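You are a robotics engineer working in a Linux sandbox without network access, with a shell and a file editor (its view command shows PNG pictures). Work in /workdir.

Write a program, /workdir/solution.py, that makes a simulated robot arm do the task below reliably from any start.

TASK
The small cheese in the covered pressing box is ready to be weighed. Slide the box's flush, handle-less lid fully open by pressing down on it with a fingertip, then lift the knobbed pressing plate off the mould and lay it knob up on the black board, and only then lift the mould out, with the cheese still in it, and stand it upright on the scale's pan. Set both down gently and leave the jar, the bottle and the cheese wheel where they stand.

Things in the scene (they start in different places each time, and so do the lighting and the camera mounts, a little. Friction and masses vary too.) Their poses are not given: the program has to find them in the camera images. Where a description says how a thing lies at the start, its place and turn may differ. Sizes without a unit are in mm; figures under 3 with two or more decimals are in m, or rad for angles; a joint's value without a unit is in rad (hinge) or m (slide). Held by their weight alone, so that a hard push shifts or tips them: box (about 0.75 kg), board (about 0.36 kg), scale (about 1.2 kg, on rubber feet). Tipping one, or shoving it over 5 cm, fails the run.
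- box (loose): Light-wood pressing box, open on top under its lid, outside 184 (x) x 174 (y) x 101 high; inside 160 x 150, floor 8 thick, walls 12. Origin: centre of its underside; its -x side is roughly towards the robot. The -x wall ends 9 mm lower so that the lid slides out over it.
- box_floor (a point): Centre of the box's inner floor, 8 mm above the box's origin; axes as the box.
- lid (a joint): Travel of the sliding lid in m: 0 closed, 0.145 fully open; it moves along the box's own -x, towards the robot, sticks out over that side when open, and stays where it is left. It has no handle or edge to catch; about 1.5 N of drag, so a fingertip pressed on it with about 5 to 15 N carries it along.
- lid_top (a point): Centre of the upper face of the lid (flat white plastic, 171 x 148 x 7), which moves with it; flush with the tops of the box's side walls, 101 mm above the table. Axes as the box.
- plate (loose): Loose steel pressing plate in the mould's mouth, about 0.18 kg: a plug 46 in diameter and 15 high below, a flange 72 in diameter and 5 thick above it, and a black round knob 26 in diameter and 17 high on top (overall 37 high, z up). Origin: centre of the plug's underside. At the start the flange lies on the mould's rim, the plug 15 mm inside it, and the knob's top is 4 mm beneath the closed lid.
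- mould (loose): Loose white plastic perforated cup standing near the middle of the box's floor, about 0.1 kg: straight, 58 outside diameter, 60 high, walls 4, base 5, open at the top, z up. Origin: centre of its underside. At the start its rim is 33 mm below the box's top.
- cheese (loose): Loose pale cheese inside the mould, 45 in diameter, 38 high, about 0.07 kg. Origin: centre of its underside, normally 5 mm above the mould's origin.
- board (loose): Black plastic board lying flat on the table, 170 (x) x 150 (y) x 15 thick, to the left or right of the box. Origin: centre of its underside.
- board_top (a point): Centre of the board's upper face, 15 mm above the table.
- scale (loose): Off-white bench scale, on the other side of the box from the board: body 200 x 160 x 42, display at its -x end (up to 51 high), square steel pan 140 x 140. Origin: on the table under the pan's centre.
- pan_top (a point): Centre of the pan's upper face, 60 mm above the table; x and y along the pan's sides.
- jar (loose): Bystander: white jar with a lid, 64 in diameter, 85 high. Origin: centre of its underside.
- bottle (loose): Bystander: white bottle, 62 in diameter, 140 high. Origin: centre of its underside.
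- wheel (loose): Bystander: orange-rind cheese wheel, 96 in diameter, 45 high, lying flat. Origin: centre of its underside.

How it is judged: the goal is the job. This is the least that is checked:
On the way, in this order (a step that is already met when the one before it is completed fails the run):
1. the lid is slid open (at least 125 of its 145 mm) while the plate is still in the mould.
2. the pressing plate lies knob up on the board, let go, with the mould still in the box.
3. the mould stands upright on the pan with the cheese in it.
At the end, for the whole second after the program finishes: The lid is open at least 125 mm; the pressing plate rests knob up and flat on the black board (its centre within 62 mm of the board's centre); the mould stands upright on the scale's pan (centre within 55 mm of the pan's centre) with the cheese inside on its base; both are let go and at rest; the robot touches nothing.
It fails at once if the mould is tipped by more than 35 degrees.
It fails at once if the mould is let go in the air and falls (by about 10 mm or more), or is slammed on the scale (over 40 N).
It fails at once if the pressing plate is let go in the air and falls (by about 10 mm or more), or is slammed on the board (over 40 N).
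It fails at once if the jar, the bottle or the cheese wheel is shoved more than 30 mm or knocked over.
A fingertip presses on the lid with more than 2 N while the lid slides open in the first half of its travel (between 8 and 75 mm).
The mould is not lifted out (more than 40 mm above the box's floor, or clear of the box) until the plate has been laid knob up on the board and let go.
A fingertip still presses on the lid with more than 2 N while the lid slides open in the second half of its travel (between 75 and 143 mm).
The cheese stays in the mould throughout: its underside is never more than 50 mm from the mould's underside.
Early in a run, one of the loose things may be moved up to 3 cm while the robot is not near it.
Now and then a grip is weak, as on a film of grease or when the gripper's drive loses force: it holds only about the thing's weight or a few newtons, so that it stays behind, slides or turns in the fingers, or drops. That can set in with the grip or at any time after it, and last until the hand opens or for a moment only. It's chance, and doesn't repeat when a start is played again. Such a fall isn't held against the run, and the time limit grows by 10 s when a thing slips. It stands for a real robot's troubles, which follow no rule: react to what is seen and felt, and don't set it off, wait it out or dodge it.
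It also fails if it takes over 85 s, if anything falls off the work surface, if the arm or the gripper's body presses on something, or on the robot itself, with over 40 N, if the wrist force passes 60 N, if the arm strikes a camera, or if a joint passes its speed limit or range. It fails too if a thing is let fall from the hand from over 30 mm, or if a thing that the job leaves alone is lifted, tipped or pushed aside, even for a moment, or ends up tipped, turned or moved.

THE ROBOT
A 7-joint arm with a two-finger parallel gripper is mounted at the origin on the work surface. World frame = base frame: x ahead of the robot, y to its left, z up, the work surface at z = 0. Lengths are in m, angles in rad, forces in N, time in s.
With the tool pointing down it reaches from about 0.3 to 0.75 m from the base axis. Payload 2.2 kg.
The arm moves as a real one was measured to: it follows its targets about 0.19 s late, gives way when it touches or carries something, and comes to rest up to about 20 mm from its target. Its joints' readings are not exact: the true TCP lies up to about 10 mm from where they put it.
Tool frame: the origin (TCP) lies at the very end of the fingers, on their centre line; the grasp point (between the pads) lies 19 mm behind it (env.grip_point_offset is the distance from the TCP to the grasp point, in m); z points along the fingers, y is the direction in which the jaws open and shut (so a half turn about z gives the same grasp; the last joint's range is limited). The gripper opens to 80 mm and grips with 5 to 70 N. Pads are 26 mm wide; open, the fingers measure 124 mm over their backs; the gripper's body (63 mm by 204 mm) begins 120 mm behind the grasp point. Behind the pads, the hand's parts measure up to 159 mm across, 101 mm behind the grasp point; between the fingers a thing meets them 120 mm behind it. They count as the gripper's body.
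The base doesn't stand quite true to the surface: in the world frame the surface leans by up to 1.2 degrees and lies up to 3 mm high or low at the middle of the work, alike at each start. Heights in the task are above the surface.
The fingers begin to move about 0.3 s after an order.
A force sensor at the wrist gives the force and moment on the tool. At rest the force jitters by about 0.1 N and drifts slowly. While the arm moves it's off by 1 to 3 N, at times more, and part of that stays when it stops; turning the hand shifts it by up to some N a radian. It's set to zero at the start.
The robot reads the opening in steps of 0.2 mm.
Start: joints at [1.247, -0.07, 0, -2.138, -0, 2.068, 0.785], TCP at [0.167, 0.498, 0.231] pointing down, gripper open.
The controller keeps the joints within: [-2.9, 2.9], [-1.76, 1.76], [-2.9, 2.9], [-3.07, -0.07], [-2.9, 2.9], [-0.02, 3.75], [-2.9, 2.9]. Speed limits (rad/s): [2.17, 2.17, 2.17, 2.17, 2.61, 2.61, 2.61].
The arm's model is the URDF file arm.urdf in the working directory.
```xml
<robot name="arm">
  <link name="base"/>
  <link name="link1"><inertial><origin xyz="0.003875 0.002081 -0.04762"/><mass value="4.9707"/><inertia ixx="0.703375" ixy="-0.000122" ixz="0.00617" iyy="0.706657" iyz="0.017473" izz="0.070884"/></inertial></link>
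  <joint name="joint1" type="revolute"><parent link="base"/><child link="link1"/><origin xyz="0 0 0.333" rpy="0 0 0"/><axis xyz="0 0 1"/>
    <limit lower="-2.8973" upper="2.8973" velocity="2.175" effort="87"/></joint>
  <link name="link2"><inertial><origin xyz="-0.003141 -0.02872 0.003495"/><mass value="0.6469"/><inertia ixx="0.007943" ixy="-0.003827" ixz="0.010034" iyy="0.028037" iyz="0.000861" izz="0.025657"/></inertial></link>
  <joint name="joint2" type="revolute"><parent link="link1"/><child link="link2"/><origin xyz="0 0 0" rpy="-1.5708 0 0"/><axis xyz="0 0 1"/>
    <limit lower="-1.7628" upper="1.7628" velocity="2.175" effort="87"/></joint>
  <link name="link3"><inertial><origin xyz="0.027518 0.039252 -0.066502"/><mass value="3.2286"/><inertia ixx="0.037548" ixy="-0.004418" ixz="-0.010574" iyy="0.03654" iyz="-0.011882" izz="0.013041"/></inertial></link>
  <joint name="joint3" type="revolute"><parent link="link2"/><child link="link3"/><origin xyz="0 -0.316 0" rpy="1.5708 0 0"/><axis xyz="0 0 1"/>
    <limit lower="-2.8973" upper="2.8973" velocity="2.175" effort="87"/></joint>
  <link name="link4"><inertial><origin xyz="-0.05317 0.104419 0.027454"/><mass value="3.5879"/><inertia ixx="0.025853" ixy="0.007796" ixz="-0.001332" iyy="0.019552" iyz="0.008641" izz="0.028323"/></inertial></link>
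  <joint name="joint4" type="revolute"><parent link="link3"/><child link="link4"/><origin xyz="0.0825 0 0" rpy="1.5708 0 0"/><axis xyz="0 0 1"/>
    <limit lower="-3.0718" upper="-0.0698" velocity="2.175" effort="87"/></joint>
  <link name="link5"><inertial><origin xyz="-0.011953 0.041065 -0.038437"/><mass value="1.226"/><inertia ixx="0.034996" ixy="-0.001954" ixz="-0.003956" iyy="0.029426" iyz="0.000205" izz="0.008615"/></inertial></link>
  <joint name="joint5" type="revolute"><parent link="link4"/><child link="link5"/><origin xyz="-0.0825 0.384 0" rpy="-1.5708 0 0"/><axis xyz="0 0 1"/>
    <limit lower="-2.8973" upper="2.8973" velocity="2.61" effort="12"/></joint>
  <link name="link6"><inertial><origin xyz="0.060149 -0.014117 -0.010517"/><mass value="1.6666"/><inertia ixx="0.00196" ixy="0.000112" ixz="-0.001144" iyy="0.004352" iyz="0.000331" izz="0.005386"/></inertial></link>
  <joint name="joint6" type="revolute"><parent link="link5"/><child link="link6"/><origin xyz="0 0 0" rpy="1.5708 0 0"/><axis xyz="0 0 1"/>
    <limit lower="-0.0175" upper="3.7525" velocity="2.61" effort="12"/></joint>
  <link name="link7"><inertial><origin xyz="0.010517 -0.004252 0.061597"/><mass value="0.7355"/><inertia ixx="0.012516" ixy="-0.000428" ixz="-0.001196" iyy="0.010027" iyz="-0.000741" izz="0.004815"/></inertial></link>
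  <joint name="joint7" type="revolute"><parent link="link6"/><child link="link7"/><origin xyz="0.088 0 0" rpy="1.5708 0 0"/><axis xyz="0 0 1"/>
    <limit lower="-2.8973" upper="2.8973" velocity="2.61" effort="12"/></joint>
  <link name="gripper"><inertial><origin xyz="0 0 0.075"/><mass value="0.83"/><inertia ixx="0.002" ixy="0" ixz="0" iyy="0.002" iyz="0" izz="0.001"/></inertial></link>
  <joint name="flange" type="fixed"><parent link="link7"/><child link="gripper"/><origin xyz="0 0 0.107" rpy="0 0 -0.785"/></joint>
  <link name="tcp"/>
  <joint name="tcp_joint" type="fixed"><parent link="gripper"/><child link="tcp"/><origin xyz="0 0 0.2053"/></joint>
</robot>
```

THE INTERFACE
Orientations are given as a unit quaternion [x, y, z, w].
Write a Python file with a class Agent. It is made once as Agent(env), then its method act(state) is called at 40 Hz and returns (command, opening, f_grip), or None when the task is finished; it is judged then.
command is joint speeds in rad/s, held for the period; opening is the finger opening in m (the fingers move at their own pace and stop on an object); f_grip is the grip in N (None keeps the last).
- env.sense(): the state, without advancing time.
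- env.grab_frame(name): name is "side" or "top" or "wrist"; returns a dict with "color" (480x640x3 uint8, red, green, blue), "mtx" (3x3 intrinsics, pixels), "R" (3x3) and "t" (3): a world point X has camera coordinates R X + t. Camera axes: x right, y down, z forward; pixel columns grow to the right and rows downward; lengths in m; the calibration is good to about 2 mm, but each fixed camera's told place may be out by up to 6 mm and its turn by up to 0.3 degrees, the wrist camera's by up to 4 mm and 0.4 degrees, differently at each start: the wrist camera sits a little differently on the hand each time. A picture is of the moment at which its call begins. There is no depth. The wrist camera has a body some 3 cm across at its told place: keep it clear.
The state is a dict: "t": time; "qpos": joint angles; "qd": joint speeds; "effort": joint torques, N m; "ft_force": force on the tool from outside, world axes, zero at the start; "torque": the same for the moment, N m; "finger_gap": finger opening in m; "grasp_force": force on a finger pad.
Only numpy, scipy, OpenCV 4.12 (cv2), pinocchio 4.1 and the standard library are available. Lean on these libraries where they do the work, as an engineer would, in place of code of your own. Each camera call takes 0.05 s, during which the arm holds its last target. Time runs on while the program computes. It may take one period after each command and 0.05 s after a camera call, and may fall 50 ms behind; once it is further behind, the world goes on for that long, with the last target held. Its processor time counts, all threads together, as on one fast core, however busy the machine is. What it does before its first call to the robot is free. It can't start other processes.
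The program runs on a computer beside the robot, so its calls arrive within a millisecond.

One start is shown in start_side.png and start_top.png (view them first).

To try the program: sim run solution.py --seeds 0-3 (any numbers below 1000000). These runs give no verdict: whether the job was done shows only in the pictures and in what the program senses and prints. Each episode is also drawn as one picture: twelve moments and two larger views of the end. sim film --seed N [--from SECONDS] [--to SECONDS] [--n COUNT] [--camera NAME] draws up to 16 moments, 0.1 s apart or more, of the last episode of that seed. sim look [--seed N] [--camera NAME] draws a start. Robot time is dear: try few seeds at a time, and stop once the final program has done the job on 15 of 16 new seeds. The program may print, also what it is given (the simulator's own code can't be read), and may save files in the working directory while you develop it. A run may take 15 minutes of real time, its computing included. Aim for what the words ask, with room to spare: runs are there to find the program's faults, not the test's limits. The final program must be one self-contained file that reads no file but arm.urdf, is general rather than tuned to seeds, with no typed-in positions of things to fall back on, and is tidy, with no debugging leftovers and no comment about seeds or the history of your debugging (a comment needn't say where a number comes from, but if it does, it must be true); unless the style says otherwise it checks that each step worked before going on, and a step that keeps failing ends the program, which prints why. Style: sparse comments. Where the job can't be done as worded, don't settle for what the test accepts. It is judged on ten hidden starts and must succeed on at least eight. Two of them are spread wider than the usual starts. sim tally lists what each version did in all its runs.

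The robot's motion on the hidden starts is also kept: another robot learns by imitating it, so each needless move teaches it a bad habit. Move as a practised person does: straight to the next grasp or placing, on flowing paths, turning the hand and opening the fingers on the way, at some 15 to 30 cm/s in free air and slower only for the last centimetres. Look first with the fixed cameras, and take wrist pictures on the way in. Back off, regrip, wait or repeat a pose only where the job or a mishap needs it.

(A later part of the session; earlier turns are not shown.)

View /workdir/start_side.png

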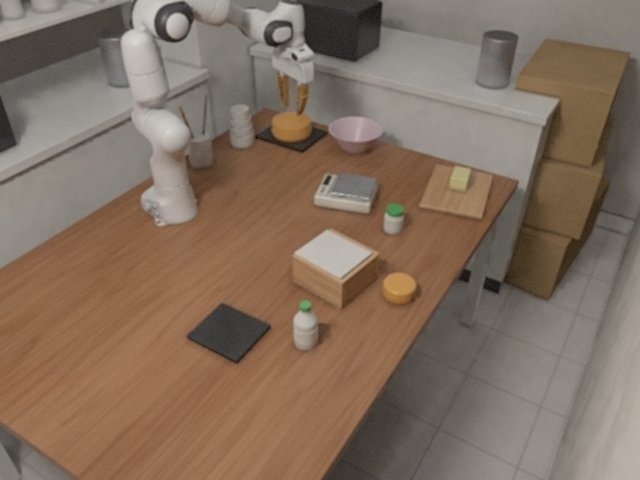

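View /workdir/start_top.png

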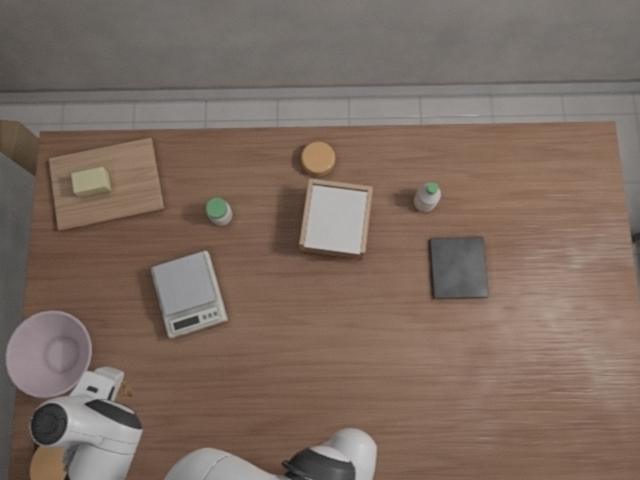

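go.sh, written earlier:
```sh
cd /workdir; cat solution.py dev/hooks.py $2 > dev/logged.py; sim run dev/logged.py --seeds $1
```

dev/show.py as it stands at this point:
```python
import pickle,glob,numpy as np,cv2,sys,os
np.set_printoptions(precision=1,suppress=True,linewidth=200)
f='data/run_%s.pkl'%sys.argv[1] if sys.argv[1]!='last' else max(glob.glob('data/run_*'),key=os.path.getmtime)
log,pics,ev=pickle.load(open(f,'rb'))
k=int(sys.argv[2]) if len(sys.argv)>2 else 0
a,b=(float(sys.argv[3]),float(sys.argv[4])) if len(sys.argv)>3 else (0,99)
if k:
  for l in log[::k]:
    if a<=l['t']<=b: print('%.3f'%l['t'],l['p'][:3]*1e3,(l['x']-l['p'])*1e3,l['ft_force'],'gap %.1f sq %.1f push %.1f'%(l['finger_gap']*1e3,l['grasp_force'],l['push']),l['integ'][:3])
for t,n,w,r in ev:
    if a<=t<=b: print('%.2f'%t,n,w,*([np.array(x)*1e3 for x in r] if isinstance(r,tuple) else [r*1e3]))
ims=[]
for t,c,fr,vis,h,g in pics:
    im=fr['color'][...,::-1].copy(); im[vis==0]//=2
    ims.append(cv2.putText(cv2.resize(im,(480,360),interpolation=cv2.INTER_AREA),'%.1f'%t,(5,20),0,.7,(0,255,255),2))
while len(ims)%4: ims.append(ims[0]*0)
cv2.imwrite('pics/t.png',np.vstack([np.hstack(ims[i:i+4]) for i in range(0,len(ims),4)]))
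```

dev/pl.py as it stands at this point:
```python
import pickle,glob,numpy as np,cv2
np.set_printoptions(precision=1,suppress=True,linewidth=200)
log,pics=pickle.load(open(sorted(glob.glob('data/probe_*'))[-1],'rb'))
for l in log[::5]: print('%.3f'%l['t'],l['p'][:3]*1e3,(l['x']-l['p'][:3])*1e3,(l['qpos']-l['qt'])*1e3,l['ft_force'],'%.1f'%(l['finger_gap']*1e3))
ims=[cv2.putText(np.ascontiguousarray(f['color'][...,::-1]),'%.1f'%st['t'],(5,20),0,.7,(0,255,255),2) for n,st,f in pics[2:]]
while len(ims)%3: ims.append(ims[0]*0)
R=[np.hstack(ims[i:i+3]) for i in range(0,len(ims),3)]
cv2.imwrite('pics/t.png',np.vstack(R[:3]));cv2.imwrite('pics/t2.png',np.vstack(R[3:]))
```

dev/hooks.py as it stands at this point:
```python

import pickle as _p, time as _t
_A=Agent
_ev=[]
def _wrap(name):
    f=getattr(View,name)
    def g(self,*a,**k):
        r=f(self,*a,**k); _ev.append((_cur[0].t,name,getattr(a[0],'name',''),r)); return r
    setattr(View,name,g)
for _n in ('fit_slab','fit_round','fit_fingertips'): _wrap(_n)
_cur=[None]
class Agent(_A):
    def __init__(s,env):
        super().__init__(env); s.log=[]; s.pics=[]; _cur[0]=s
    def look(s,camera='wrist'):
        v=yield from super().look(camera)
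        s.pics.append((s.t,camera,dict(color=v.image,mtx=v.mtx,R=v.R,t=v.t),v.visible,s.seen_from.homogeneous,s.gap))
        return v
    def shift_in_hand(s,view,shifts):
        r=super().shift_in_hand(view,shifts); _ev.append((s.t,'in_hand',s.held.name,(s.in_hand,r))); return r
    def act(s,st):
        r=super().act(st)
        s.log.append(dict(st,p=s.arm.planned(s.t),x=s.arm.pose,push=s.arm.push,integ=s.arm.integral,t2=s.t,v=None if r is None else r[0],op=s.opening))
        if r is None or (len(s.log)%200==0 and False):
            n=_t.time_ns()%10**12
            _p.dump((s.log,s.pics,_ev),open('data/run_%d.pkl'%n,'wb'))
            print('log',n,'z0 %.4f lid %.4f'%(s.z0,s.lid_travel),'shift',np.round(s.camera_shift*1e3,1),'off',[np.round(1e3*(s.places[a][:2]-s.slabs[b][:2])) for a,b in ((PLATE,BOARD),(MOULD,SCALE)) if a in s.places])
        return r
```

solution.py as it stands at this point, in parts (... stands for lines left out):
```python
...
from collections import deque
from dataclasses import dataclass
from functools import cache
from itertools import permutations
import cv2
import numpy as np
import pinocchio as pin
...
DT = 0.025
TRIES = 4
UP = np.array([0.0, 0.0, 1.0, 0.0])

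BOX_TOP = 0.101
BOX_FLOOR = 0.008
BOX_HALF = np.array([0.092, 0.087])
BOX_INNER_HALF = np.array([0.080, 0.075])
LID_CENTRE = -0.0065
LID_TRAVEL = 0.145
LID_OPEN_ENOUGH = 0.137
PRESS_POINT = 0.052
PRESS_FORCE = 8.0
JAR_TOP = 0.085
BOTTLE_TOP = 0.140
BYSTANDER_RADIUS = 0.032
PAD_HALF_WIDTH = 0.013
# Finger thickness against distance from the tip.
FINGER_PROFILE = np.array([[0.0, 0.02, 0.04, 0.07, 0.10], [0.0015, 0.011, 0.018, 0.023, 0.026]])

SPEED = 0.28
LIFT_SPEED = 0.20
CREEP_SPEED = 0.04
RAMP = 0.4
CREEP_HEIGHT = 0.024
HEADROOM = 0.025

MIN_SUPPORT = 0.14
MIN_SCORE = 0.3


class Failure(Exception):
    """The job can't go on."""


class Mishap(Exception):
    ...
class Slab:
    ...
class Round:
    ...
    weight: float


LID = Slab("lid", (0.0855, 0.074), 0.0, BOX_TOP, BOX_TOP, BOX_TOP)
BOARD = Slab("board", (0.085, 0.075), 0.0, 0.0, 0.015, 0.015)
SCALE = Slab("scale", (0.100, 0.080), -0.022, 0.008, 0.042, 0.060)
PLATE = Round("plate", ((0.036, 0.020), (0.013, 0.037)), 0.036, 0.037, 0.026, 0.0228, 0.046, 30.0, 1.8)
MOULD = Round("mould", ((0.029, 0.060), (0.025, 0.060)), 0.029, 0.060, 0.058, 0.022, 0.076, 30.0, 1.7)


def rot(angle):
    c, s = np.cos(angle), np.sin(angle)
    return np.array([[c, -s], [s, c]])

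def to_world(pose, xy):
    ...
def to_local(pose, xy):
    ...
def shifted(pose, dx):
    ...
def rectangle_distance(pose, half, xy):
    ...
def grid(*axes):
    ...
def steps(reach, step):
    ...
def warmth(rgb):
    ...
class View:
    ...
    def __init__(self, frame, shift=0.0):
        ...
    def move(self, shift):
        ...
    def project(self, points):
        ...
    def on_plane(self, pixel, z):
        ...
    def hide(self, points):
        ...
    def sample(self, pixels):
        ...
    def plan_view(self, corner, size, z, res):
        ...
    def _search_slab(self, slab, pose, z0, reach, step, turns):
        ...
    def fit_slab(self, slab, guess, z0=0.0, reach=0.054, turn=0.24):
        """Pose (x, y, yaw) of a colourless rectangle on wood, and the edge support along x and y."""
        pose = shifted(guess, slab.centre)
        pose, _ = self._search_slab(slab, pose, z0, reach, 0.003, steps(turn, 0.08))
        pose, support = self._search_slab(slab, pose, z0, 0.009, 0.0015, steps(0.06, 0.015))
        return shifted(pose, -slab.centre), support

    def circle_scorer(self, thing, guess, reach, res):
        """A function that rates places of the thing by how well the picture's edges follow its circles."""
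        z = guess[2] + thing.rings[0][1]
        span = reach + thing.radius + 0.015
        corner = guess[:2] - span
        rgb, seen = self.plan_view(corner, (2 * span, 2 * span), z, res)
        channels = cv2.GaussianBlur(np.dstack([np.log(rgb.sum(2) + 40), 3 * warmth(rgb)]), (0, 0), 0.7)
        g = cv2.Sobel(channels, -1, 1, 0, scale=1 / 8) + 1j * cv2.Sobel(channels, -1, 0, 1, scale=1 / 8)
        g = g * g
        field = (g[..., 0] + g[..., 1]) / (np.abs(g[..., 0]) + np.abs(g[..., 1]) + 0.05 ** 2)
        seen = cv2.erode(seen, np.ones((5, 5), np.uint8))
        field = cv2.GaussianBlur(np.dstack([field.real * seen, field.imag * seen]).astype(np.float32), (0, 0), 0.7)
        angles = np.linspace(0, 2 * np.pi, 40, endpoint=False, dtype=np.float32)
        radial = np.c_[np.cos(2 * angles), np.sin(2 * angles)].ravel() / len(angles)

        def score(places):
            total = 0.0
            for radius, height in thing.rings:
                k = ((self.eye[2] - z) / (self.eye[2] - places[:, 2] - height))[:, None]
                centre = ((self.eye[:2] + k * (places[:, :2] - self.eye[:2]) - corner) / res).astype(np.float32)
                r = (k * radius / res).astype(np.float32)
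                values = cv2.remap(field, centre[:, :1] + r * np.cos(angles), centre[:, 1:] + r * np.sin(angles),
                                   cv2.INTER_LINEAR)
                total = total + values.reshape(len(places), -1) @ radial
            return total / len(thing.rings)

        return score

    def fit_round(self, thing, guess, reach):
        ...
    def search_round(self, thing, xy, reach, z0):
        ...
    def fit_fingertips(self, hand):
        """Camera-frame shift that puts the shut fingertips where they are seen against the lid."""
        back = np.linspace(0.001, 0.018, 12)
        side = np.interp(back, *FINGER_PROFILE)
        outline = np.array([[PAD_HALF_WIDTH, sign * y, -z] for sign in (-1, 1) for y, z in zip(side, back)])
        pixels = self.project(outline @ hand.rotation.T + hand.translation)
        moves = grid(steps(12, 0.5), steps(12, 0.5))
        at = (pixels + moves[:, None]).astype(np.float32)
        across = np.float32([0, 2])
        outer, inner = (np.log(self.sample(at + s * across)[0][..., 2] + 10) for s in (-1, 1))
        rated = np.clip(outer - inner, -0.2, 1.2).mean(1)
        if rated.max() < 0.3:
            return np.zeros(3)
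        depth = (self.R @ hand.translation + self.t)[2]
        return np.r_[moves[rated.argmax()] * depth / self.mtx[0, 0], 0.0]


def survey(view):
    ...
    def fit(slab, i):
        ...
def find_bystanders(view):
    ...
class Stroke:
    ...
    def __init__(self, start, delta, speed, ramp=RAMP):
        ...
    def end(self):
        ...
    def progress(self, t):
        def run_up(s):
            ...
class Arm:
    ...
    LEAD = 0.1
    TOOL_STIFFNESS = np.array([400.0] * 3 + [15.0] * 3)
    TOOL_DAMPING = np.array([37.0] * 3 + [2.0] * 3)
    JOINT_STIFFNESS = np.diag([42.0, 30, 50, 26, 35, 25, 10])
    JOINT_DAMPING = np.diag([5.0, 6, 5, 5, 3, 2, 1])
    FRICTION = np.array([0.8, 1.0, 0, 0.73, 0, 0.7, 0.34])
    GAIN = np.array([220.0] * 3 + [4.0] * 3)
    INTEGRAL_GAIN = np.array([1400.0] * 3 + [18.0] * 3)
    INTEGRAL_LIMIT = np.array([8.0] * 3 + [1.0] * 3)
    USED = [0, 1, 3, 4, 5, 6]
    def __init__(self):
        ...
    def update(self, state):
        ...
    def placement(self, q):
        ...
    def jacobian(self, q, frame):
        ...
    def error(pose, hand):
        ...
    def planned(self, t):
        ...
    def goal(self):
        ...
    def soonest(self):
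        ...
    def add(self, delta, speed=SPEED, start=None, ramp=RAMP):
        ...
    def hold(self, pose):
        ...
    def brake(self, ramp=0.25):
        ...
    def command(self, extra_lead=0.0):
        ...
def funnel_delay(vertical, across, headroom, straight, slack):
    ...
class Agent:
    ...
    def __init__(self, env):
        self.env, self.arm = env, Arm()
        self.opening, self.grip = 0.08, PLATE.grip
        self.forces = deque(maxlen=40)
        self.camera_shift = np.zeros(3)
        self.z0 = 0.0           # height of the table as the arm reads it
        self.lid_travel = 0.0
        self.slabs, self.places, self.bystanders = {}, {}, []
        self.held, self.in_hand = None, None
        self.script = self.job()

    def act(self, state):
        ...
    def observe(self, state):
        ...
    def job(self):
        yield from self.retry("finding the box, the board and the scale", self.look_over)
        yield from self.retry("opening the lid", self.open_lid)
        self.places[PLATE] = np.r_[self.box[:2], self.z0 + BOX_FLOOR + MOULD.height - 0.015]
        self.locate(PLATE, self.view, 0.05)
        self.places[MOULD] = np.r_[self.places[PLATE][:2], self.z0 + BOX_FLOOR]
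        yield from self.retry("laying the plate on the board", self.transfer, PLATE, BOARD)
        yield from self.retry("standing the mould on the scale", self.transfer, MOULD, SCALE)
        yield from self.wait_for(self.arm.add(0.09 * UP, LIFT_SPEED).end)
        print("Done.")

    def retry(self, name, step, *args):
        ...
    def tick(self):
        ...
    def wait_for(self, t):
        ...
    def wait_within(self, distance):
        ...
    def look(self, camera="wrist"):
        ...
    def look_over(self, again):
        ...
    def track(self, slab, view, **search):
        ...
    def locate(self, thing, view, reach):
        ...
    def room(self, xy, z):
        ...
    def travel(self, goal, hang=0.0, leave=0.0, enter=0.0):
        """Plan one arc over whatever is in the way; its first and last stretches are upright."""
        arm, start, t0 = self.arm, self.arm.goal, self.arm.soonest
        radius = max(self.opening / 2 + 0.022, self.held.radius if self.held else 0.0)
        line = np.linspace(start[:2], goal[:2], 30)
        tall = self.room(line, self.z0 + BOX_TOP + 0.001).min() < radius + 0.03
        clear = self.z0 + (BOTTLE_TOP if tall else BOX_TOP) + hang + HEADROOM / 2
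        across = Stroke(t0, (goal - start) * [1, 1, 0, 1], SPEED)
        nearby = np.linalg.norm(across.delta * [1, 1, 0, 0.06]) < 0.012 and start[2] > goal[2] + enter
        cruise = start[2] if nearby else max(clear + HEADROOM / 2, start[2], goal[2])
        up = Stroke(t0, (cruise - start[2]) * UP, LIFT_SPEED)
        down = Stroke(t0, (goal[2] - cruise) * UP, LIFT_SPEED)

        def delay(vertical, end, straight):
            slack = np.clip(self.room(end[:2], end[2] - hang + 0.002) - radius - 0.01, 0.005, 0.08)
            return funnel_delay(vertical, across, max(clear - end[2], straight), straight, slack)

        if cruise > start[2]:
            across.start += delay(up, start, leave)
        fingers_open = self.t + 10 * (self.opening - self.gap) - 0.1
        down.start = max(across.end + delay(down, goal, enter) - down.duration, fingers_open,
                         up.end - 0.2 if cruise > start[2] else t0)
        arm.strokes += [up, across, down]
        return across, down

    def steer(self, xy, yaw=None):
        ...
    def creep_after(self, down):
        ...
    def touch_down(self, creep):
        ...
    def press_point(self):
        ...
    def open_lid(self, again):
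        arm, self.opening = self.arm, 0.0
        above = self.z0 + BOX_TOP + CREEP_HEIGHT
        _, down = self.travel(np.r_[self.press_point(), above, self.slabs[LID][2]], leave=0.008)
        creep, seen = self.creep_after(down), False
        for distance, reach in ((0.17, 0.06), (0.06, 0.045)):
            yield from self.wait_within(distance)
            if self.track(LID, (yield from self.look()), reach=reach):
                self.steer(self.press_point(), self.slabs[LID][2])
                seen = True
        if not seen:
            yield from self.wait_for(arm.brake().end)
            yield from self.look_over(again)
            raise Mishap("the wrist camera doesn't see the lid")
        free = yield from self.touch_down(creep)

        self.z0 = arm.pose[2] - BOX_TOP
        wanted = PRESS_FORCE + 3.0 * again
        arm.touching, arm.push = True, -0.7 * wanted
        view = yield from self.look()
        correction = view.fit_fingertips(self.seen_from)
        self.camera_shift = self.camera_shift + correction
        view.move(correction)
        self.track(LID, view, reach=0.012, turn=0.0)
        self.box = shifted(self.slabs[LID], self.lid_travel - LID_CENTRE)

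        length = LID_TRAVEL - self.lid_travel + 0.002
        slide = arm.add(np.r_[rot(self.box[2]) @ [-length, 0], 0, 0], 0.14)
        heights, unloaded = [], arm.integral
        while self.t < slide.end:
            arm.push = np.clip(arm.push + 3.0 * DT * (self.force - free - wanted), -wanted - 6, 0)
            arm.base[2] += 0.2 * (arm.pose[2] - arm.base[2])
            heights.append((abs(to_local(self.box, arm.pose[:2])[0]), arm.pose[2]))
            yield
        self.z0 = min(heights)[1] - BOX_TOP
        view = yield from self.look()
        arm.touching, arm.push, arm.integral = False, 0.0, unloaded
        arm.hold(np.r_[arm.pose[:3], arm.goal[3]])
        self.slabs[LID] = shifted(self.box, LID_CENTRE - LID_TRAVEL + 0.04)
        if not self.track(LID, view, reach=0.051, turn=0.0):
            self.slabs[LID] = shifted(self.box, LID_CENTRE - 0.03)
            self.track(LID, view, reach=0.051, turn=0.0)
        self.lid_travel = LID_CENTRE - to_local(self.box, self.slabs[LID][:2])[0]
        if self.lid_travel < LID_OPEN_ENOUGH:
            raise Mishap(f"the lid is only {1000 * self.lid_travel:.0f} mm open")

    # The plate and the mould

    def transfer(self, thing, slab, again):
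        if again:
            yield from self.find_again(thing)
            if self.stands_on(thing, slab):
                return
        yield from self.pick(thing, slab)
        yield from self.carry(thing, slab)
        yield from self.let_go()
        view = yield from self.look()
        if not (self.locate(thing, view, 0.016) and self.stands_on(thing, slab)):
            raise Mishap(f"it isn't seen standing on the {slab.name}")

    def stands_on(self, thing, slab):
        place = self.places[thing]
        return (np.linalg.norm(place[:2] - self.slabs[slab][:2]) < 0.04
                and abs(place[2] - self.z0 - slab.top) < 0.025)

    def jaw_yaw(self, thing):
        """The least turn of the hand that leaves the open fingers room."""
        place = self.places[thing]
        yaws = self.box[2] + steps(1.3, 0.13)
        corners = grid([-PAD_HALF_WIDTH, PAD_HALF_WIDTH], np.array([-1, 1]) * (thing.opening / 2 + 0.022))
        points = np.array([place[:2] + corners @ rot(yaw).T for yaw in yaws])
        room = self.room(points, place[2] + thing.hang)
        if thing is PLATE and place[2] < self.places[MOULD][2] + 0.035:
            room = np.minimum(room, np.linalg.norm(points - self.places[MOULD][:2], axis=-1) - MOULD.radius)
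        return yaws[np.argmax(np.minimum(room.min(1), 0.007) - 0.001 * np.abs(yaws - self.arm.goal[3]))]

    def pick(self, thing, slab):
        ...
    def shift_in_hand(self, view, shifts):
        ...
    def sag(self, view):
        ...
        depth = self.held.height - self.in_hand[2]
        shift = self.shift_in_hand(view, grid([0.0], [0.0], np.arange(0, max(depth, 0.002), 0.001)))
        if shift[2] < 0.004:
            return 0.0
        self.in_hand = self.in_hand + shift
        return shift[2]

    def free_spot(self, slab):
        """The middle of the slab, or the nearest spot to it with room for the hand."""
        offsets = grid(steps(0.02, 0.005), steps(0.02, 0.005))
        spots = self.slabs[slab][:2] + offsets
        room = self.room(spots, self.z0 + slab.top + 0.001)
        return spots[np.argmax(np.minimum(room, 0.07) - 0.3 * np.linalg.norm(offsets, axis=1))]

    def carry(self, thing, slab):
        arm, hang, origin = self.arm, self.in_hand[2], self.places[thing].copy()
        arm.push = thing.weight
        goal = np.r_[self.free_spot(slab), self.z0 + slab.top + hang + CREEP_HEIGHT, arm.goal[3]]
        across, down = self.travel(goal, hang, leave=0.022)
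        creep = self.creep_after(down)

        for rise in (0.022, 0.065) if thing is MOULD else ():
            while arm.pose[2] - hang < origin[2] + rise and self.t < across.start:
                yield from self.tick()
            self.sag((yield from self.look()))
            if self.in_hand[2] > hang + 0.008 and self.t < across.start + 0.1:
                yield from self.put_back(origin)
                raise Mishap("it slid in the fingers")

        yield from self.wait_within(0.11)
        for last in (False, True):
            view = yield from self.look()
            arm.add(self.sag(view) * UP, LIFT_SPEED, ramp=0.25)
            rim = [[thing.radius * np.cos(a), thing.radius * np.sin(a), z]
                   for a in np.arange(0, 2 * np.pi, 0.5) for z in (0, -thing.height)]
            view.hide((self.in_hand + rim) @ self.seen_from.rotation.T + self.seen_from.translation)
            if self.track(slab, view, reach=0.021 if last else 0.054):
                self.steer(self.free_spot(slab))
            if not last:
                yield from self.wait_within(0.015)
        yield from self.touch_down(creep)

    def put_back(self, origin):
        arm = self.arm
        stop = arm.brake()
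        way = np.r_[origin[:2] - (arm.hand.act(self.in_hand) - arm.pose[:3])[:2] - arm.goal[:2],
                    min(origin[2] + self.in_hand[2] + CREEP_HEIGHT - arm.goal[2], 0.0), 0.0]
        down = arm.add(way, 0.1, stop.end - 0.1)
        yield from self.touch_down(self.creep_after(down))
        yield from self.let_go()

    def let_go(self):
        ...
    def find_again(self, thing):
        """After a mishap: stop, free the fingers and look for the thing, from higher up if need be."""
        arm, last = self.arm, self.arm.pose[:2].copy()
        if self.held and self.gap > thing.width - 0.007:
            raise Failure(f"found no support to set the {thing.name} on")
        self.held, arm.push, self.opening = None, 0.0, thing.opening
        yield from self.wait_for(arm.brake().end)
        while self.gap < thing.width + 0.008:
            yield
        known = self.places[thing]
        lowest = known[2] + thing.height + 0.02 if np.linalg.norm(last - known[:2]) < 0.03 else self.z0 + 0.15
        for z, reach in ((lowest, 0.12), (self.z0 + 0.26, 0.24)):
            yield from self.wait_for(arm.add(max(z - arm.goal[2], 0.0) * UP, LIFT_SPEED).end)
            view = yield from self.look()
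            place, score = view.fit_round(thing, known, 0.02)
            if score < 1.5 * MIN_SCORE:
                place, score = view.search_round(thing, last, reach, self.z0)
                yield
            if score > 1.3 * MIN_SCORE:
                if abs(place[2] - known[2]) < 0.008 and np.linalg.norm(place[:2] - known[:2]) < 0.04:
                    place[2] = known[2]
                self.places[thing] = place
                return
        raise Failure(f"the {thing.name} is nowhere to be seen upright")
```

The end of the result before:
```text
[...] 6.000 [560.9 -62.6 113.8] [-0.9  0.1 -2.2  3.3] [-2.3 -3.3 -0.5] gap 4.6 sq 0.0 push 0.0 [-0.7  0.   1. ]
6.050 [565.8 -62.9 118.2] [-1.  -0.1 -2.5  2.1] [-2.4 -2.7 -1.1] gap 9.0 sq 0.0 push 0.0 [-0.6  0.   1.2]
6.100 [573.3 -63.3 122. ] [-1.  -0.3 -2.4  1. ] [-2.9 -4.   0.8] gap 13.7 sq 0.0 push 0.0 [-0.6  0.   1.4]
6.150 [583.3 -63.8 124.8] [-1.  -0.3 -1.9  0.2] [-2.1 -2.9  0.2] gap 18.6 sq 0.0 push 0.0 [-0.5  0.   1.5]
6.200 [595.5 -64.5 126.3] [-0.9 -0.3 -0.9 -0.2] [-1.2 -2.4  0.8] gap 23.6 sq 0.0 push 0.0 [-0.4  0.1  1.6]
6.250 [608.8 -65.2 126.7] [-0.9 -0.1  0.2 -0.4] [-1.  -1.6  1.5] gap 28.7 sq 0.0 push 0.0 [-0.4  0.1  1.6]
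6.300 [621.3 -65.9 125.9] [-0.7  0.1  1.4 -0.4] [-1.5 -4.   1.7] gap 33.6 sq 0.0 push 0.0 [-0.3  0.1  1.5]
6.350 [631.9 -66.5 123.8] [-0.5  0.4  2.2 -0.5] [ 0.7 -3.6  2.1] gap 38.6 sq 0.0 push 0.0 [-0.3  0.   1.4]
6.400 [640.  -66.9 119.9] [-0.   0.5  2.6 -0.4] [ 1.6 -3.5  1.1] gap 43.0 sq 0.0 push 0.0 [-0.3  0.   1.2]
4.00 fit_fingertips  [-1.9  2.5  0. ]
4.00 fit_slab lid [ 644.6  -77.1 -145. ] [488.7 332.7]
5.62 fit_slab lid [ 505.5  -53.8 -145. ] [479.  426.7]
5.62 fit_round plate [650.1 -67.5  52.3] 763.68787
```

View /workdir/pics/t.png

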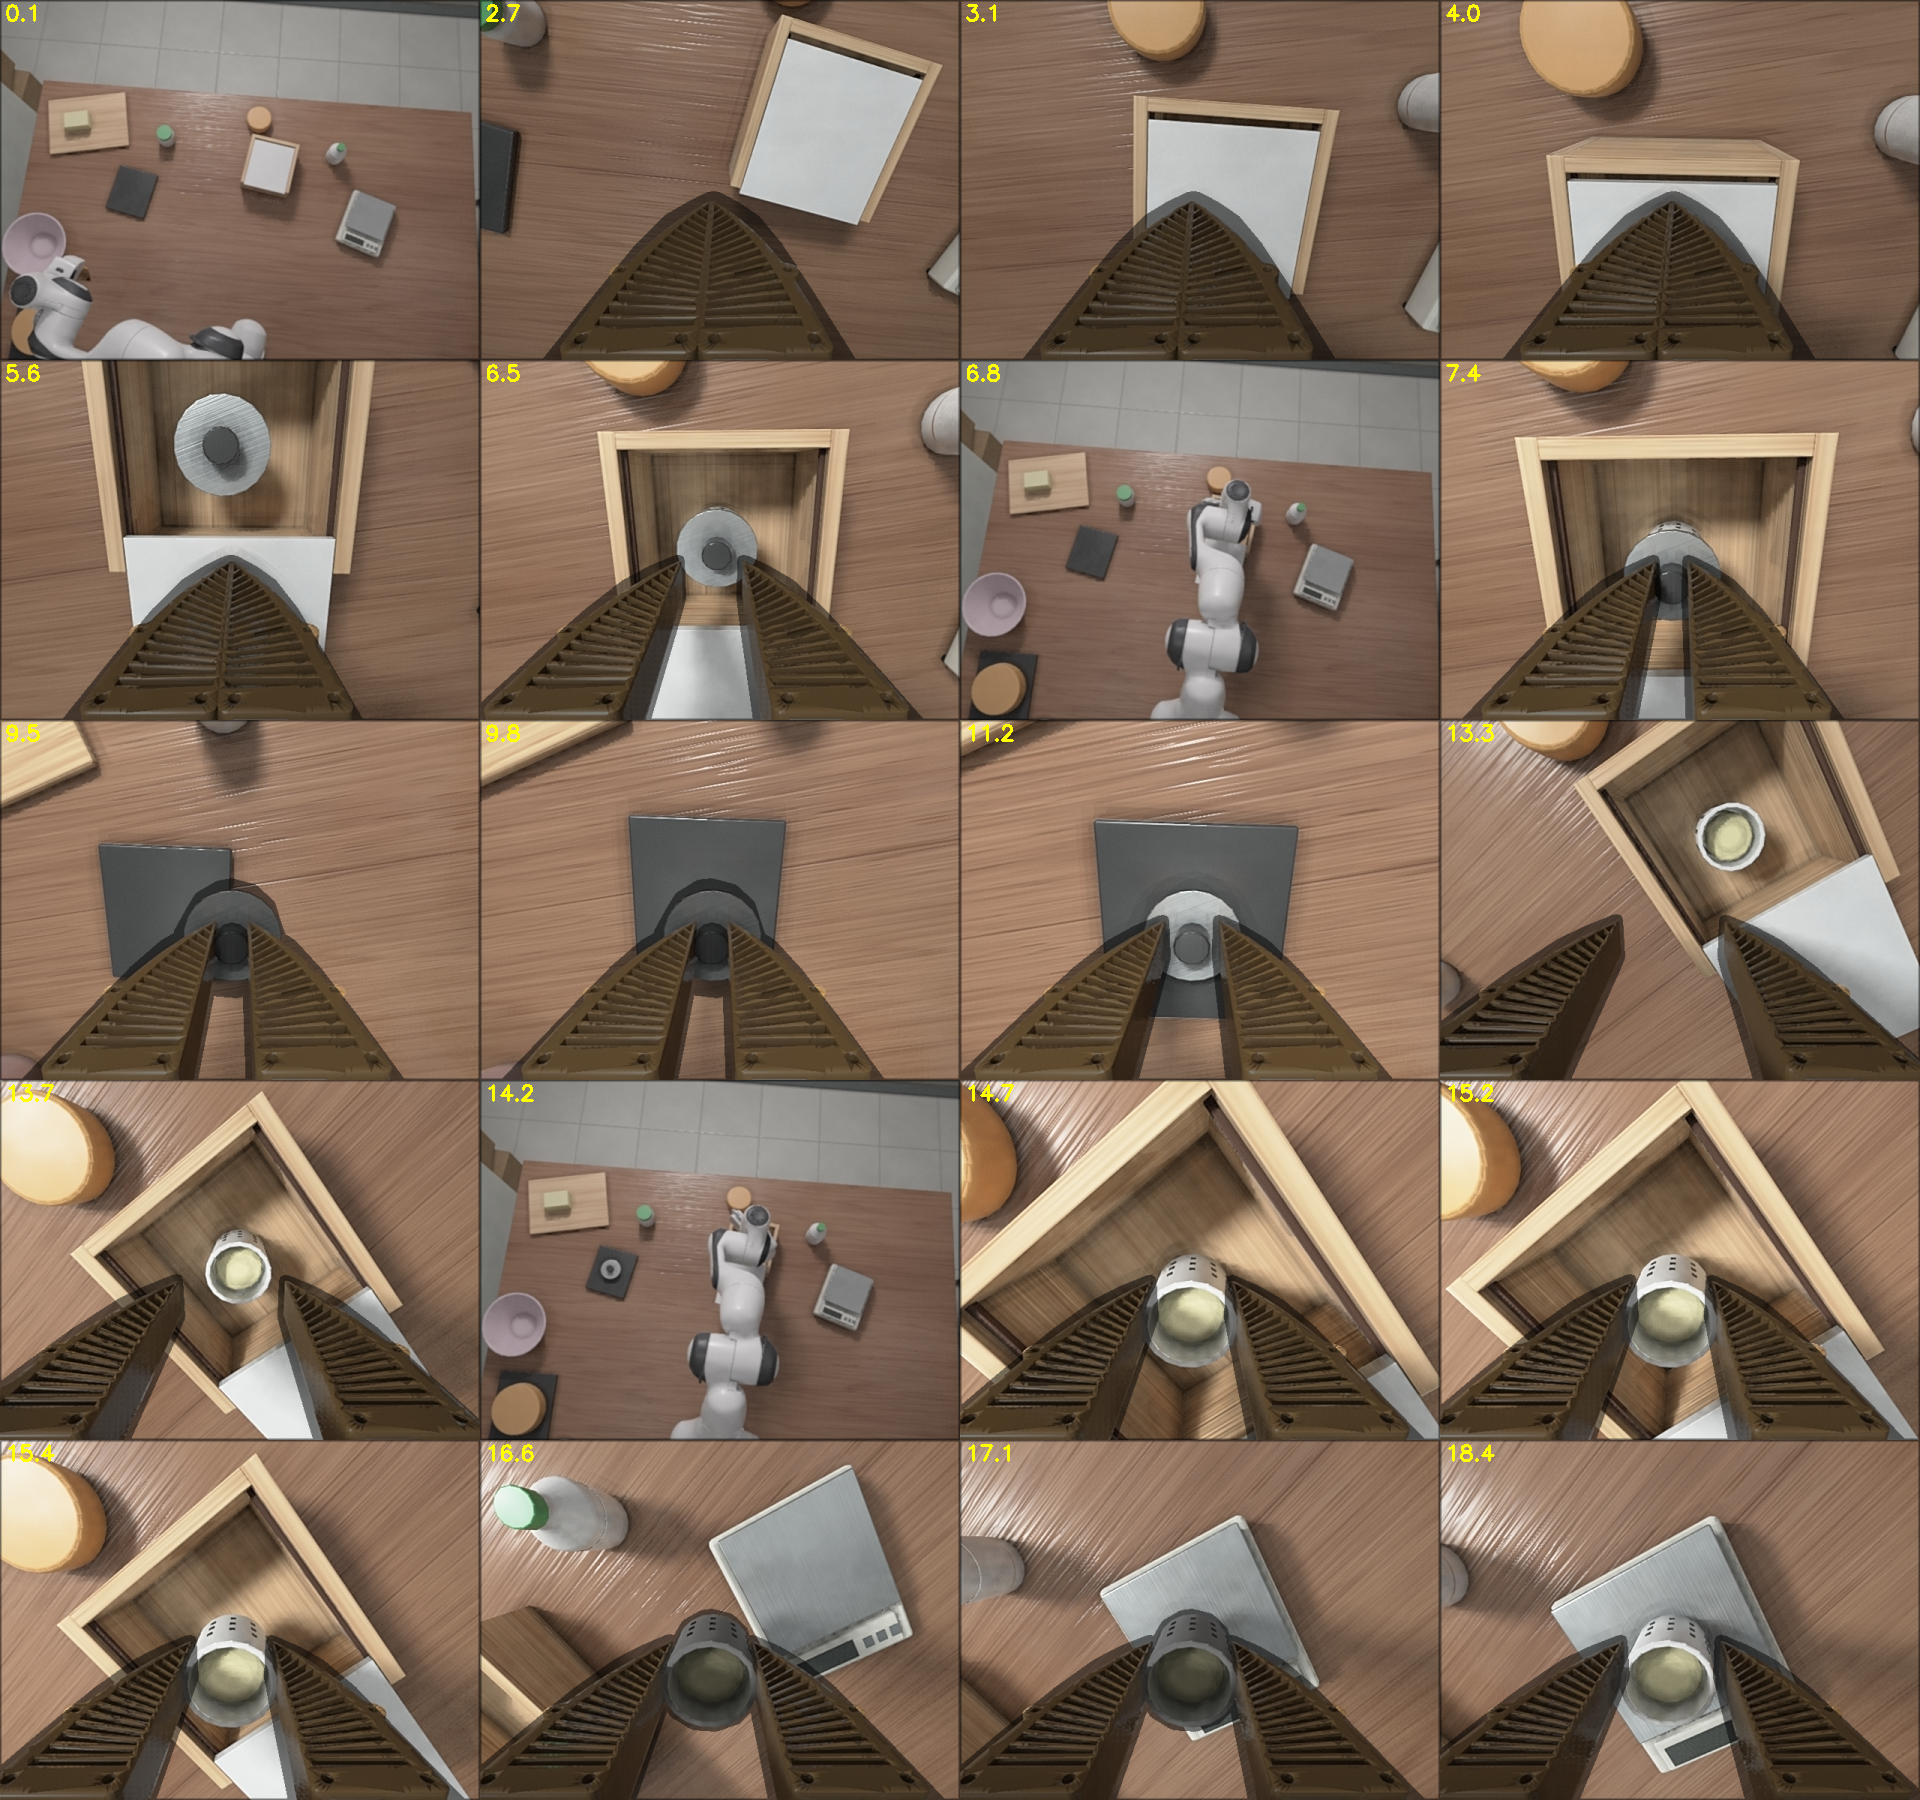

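```bash
cd /workdir; python3 - <<'E'
exec(open('dev/ed.py').read())
rep("PAD_HALF_WIDTH = 0.013\n","PAD_HALF_WIDTH = 0.013\nTIP_HALF_WIDTH = 0.011\n")
rep("np.array([[PAD_HALF_WIDTH, sign","np.array([[TIP_HALF_WIDTH, sign")
rep("0.022, 0.076, 30.0","0.022, 0.074, 30.0")
rep("np.minimum(room.min(1), 0.007) - 0.001 *","np.minimum(room.min(1), 0.005) - 0.003 *")
rep('''            total = 0.0
''','''            rated = []
''')
rep('''                total = total + values.reshape(len(places), -1) @ radial
            return total / len(thing.rings)
''','''                rated.append(values.reshape(len(places), -1) @ radial)
            return (np.mean(rated, axis=0) + np.min(rated, axis=0)) / 2
''')
rep('''    def circle_scorer''','''    def lid_gap(self, lid, z0):
        """How far the lid stands ajar, from the bright top of the end wall beyond its edge."""
        step = 0.0005
        ahead, across = np.arange(-0.004, 0.045, step), np.linspace(-0.06, 0.06, 25)
        xy = to_world(lid, grid(LID.half[0] + ahead, across))
        rgb, _ = self.sample(self.project(np.c_[xy, np.full(len(xy), z0 + BOX_TOP)]).reshape(len(ahead), -1, 2))
        level = np.median(np.log(rgb[..., 0] + 20), axis=1)
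        rise = level[4:] - level[:-4]
        wall = round((BOX_HALF[0] - BOX_INNER_HALF[0]) / step)
        return max(ahead[2 + np.argmax(rise[:-wall] + np.abs(rise[wall:]))] - 0.001, 0.0)

    def circle_scorer''')
rep('''        self.box = shifted(self.slabs[LID], self.lid_travel - LID_CENTRE)
''','''        if self.lid_travel < 0.02:
            self.lid_travel = view.lid_gap(self.slabs[LID], self.z0)
        self.box = shifted(self.slabs[LID], self.lid_travel - LID_CENTRE)
''')
rep('''            arm.base[2] += 0.2 * (arm.pose[2] - arm.base[2])
''','''            arm.base += 0.2 * yielding.T @ yielding @ (arm.pose - arm.planned(self.t))
''')
rep('''        heights, unloaded''','''        yielding = np.array([UP, np.r_[rot(self.box[2])[:, 1], 0, 0]])  # the lid sets the height and the line
        heights, unloaded''')
rep('''        self.locate(PLATE, self.view, 0.05)
        self.places[MOULD] = np.r_[self.places[PLATE][:2], self.z0 + BOX_FLOOR]
''','''        self.plate_seen = self.locate(PLATE, self.view, 0.05)
        self.places[MOULD] = np.r_[self.places[PLATE][:2], self.z0 + BOX_FLOOR]
''')
a=s.index("    def transfer("); b=s.index("    def stands_on")
s=s[:a]+'''    def transfer(self, thing, slab, again):
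        if again:
            yield from self.find_again(thing)
            if self.stands_on(thing, slab):
                return
        yield from self.reach_for(thing, seen=again or (thing is PLATE and self.plate_seen))
        yield from self.grasp(thing, slab)
        yield from self.carry(thing, slab)
        yield from self.let_go()
        view = yield from self.look()
        if not (self.locate(thing, view, 0.016) and self.stands_on(thing, slab)):
            raise Mishap(f"it isn't seen standing on the {slab.name}")

'''+s[b:]
a=s.index("    def pick("); b=s.index("    def free_spot")
s=s[:a]+'''    def reach_for(self, thing, seen):
        arm, place, self.opening = self.arm, self.places[thing], thing.opening
        goal = np.r_[place[:2], place[2] + thing.hang, self.jaw_yaw(thing)]
        _, down = self.travel(goal, leave=0.008 if thing is PLATE else 0.02, enter=thing.height - thing.hang + 0.006)
        for distance in (0.09, 0.05):
            if not seen:
                yield from self.wait_within(distance)
                seen = self.locate(thing, (yield from self.look()), 0.04)
                self.steer(place[:2])
        if not seen:
            raise Mishap("it isn't where it was expected")
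        yield from self.wait_within(0.012)
        if self.locate(thing, (yield from self.look()), 0.016):
            self.steer(place[:2])

        free = np.median(self.forces)
        while self.t < down.end + 0.4 and np.linalg.norm(arm.goal[:3] - arm.pose[:3]) > 0.004:
            if min(self.forces[-1], self.forces[-2]) - free > 5.0:
                arm.hold(np.r_[arm.pose[:2], arm.pose[2] + 0.001, arm.goal[3]])
                if arm.pose[2] > goal[2] + 0.008:
                    raise Mishap("the fingers met something on the way down")
            yield

    def grasp(self, thing, slab):
        self.opening, self.grip = thing.width - 0.015, thing.grip
        deadline = self.t + 1.0
        view = yield from self.look("top")
        self.track(slab, view)
        self.bystanders += find_bystanders(view)
        while self.squeeze < 0.6 * thing.grip and self.t < deadline:
            yield
        if abs(self.gap - thing.width + 0.001) > 0.006 or self.squeeze < WEAK_GRIP:
            raise Mishap(f"the fingers shut to {1000 * self.gap:.0f} mm with {self.squeeze:.0f} N")
        self.held, self.in_hand = thing, self.arm.hand.actInv(self.places[thing].copy())
        view = yield from self.look()
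        self.shift_in_hand(view, grid(steps(0.006, 0.0005), steps(0.006, 0.001), [0.0]))

    def shift_in_hand(self, view, shifts):
        """Move the held thing by the tool-frame shift that fits the picture best; False if none fits."""
        places = (self.in_hand + shifts) @ self.seen_from.rotation.T + self.seen_from.translation
        rated = view.circle_scorer(self.held, places.mean(0), 0.015, 0.001)(places)
        if rated.max() > MIN_HELD_SCORE:
            self.in_hand = self.in_hand + shifts[rated.argmax()]
        return rated.max() > MIN_HELD_SCORE

    def look_at_held(self):
        """Take a wrist picture and follow the held thing if it has slid down between the fingers."""
        view = yield from self.look()
        slides = np.arange(-0.002, max(self.held.height - self.in_hand[2], 0.002), 0.001)
        if not self.shift_in_hand(view, grid([0.0], [0.0], slides)) and self.squeeze < 0.5:
            self.held = None
            raise Mishap("it is no longer in the fingers")
        return view

'''+s[b:]
a=s.index("        for rise in (0.022"); b=s.index("            rim = [[")
s=s[:a]+'''        for rise in (0.022, 0.065):
            while arm.pose[2] - hang < origin[2] + rise and self.t < across.start:
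                yield from self.tick()
            if self.t < across.start + 0.05:
                yield from self.look_at_held()
                if self.in_hand[2] > hang + 0.007 or self.squeeze < WEAK_GRIP:
                    yield from self.put_back(origin)
                    raise Mishap("the grip was weak")

        for distance, reach in ((0.2, None), (0.11, 0.054), (0.015, 0.021)):
            yield from self.wait_within(distance)
            view = yield from self.look_at_held()
            if self.in_hand[2] > hang + 0.004:
                arm.add((self.in_hand[2] - hang) * UP, LIFT_SPEED, ramp=0.25)
                hang, self.grip = self.in_hand[2], 2 * thing.grip
'''+s[b:]
rep('''            if self.track(slab, view, reach=0.021 if last else 0.054):
                self.steer(self.free_spot(slab))
            if not last:
                yield from self.wait_within(0.015)
''','''            if reach and self.track(slab, view, reach=reach):
                self.steer(self.free_spot(slab))
''')
rep('''        yield from self.let_go()

    def let_go''','''        thing = self.held
        yield from self.let_go()
        self.places[thing][2] = origin[2]

    def let_go''')
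rep("MIN_SCORE = 0.3\n","MIN_SCORE = 0.27\nMIN_HELD_SCORE = 0.15\nWEAK_GRIP = 8.0\n")
rep('''        nearby = np.linalg.norm(across.delta * [1, 1, 0, 0.06]) < 0.012 and start[2] > goal[2] + enter
''','''        aside = np.linalg.norm(across.delta * [1, 1, 0, 0.06])
        nearby = aside < 0.005 or (aside < 0.03 and start[2] > goal[2] + enter)
''')
a=s.index("        known = self.places[thing]")
s=s[:a]+'''        known = self.places[thing]
        if np.linalg.norm(arm.pose[:2] - known[:2]) < 0.06 and self.locate(thing, (yield from self.look()), 0.02):
            return
        for z, reach in ((0.15, 0.14), (0.27, 0.26)):
            yield from self.wait_for(arm.add(max(self.z0 + z - arm.goal[2], 0.0) * UP, LIFT_SPEED).end)
            view = yield from self.look()
            place, score = view.search_round(thing, last, reach, self.z0)
            yield
            if score > 1.4 * MIN_SCORE:
                if abs(place[2] - known[2]) < 0.009 and np.linalg.norm(place[:2] - known[:2]) < 0.04:
                    place[2] = known[2]
                self.places[thing] = place
                return
        raise Failure(f"the {thing.name} is nowhere to be seen upright")
'''
rep('''        self.held, self.in_hand = None, None
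''','''        self.held, self.in_hand, self.plate_seen = None, None, False
        self.view, self.seen_from, self.box = None, None, None
''')
save()
E
sed -i "s/(s.in_hand,r))); return r/(s.in_hand,s._sc))); return r/; s/        r=super().shift_in_hand/        pl=(s.in_hand+shifts)@s.seen_from.rotation.T+s.seen_from.translation; s._sc=view.circle_scorer(s.held,pl.mean(0),.015,.001)(pl).max()\n&/; s/'fit_fingertips')/'fit_fingertips','lid_gap','search_round')/" dev/hooks.py
cat > dev/re.py <<'E'
import sys; sys.path.insert(0,'/workdir')
from solution import *
import pickle,glob
np.set_printoptions(precision=1,suppress=True,linewidth=200)
ims=[]
for f in sorted(glob.glob('data/run_*')):
    log,pics,ev=pickle.load(open(f,'rb')); out=[]
    t,c,fr,vis,h,g=pics[3]; v=View(fr); lid=[e[3][0] for e in ev if e[0]==t and e[1]=='fit_slab'][0]
    gp=v.lid_gap(lid,h[2,3]-.101); ims.append(cv2.putText(cv2.resize(fr['color'][180:280,170:460,::-1],None,fx=2,fy=2),'%.1f'%(gp*1e3),(5,20),0,.7,(0,255,255),2))
    for t,n,w,r in ev:
        if n=='fit_round':
            _,c,fr,vis,h,g=[p for p in pics if p[0]==t][0]; v=View(fr); v.visible=vis
            out.append('%s %.2f'%(w[0],v.fit_round(PLATE if w=='plate' else MOULD,r[0],.02)[1]))
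    print(f,gp,out)
while len(ims)%3: ims.append(ims[0]*0)
cv2.imwrite('pics/t.png',np.vstack([np.hstack(ims[i:i+3]) for i in range(0,len(ims),3)]))
E
mv dev/re.py dev/recheck.py; python3 dev/recheck.py
```

View /workdir/pics/t.png

```text
data/run_592018437597.pkl 0.0 ['p 0.77', 'p 0.66', 'p 0.43', 'm 0.87', 'm 0.85', 'm 0.50']
data/run_689731580514.pkl 0.0045 ['p 0.80', 'p 0.66', 'p 0.47', 'm 0.50', 'm 0.85', 'm 0.53']
data/run_690012075170.pkl 0.0 ['p 0.72', 'p 0.59', 'p 0.35', 'm 0.64', 'm 0.76', 'm 0.42']
data/run_692820862299.pkl 0.003 ['p 0.73', 'p 0.65', 'p 0.47', 'm 0.46', 'm 0.83', 'm 0.53']
data/run_704154379023.pkl 0.0 ['p 0.70', 'p 0.65', 'p 0.47', 'm 0.52', 'm 0.80', 'm 0.44']
data/run_746691516881.pkl 0.0 ['p 0.80', 'p 0.66', 'p 0.42', 'm 0.85', 'm 0.85', 'm 0.55']
data/run_746936434546.pkl 0.001 ['p 0.69', 'p 0.59', 'p 0.43', 'm 0.83', 'm 0.79', 'm 0.41']
```

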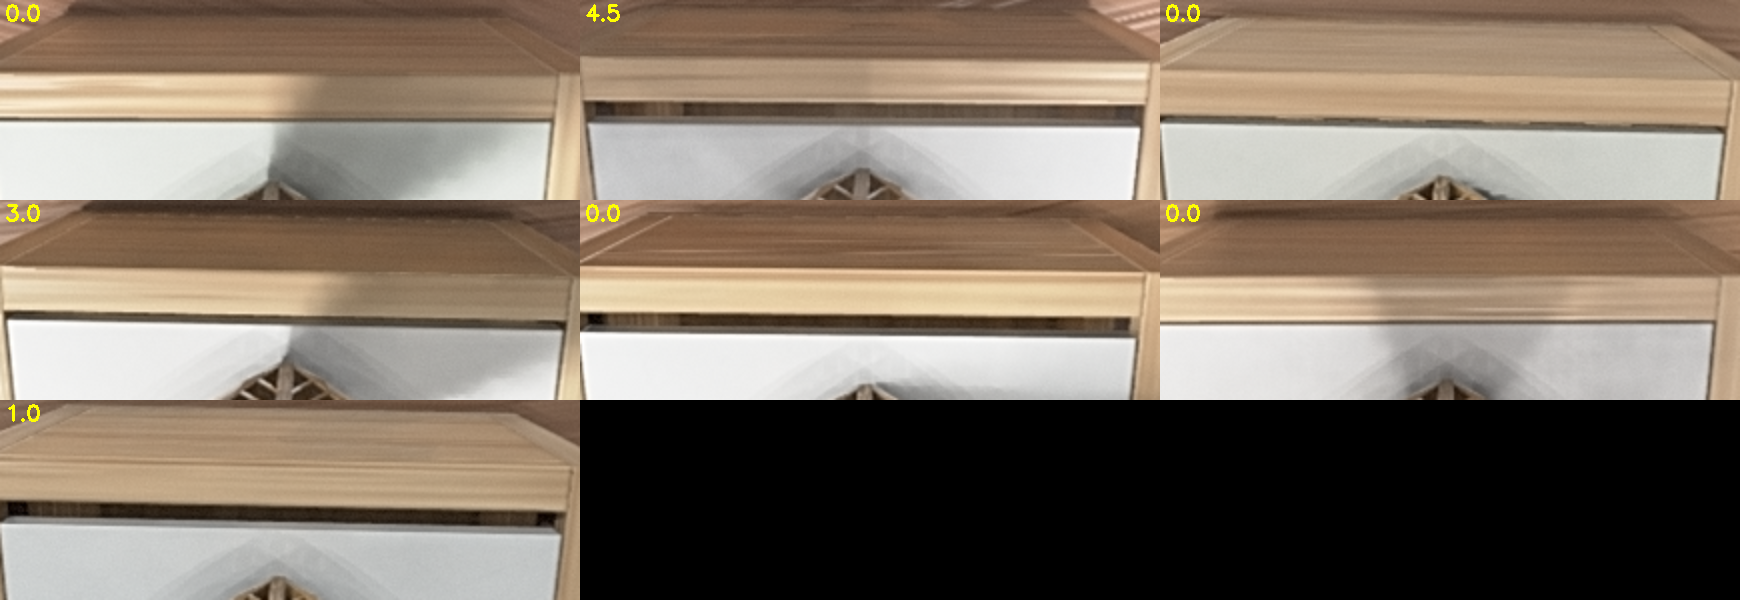

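```bash
cd /workdir; python3 - <<'E'
exec(open('dev/ed.py').read())
rep('''    def lid_gap(self, lid, z0):
        """How far the lid stands ajar, from the bright top of the end wall beyond its edge."""''','''    def fit_box(self, lid, z0):
        """The box's pose and how far the lid stands ajar, from the bright top of the end wall beyond it."""''')
rep("np.arange(-0.004, 0.045, step)","np.arange(-0.01, 0.045, step)")
rep('''        wall = round((BOX_HALF[0] - BOX_INNER_HALF[0]) / step)
        return max(ahead[2 + np.argmax(rise[:-wall] + np.abs(rise[wall:]))] - 0.001, 0.0)
''','''        thickness = round((BOX_HALF[0] - BOX_INNER_HALF[0]) / step)
        wall = np.argmax(rise[:-thickness] + np.abs(rise[thickness:]))
        edge = np.argmin(rise[:wall + 1])
        return shifted(lid, LID.half[0] + ahead[wall + 2] - BOX_INNER_HALF[0]), max((wall - edge) * step - 0.001, 0.0)
''')
rep('''            self.lid_travel = view.lid_gap(self.slabs[LID], self.z0)
        self.box = shifted(self.slabs[LID], self.lid_travel - LID_CENTRE)
''','''            self.box, self.lid_travel = view.fit_box(self.slabs[LID], self.z0)
''')
rep("LID_OPEN_ENOUGH = 0.137","LID_OPEN_ENOUGH = 0.135")
save()
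E
sed -i "s/'lid_gap'/'fit_box'/" dev/hooks.py; sed -i 's/gp=v.lid_gap(lid,h\[2,3\]-.101)/bx,gp=v.fit_box(lid,h[2,3]-.101); print(to_local(lid,bx[:2])*1e3)/' dev/recheck.py; python3 dev/recheck.py | cut -c1-50; rm data/run_*; sh dev/go.sh 8-15 | grep -v drawn
```

```text
[ 2.5 -0. ]
data/run_592018437597.pkl 0.0005 ['p 0.77', 'p 0.6
[11. -0.]
data/run_689731580514.pkl 0.005 ['p 0.80', 'p 0.66
[ 5.5 -0. ]
data/run_690012075170.pkl 0.0015 ['p 0.72', 'p 0.5
[9.5 0. ]
data/run_692820862299.pkl 0.002 ['p 0.73', 'p 0.65
[ 5.5 -0. ]
data/run_704154379023.pkl 0.005 ['p 0.70', 'p 0.65
[3. 0.]
data/run_746691516881.pkl 0.001 ['p 0.80', 'p 0.66
[7.5 0. ]
data/run_746936434546.pkl 0.0035000000000000005 ['
seed 8: ran (18.9 s)
  peaks (forces smoothed over 0.04 s; joint_speed as a share of its limit): {'wrist_N': 8.53, 'joint_speed': 0.43}
  printed:
    Done.
    log 20722603440 z0 0.0011 lid 0.1440 shift [-1.9  1.1  0. ] off [array([ 0., -1.]), array([-5.,  3.])]
seed 9: ran (19.32 s)
  peaks (forces smoothed over 0.04 s; joint_speed as a share of its limit): {'wrist_N': 9.3, 'joint_speed': 0.39}
  printed:
    Done.
    log 20117512118 z0 0.0000 lid 0.1440 shift [0.8 0.  0. ] off [array([1., 0.]), array([-0., -1.])]
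seed 10: ran (19.52 s)
  peaks (forces smoothed over 0.04 s; joint_speed as a share of its limit): {'wrist_N': 8.59, 'joint_speed': 0.45}
  printed:
    Done.
    log 996830235005 z0 0.0010 lid 0.1440 shift [-3.3  1.4  0. ] off [array([2., 0.]), array([-3., -0.])]
seed 11: ran (20.97 s)
  peaks (forces smoothed over 0.04 s; joint_speed as a share of its limit): {'wrist_N': 9.65, 'joint_speed': 0.47}
  printed:
    Done.
    log 19601738045 z0 0.0023 lid 0.1440 shift [1.1 2.2 0. ] off [array([-2., -0.]), array([-6.,  2.])]
seed 12: ran (19.0 s)
  peaks (forces smoothed over 0.04 s; joint_speed as a share of its limit): {'wrist_N': 8.87, 'joint_speed': 0.44}
  printed:
    Done.
    log 54082023649 z0 0.0025 lid 0.1440 shift [-0.5 -0.8  0. ] off [array([1., 0.]), array([-7.,  0.])]
seed 13: ran (18.32 s)
  peaks (forces smoothed over 0.04 s; joint_speed as a share of its limit): {'wrist_N': 9.02, 'joint_speed': 0.39}
  printed:
    Done.
    log 73502923933 z0 0.0019 lid 0.1440 shift [1.4 0.3 0. ] off [array([ 0., -1.]), array([-6.,  1.])]
seed 14: ran (19.27 s)
  peaks (forces smoothed over 0.04 s; joint_speed as a share of its limit): {'wrist_N': 9.38, 'joint_speed': 0.46}
  printed:
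    Done.
    log 75960785854 z0 0.0007 lid 0.1440 shift [0.5 1.4 0. ] off [array([ 2., -0.]), array([-4., -2.])]
seed 15: ran (21.9 s)
  peaks (forces smoothed over 0.04 s; joint_speed as a share of its limit): {'wrist_N': 9.0, 'joint_speed': 0.42}
  printed:
    14.2 s, standing the mould on the scale: it slipped out of the fingers
    Done.
    log 122181418619 z0 0.0001 lid 0.1425 shift [-4.4  0.3  0. ] off [array([-2.,  1.]), array([-6.,  1.])]
8 run
```

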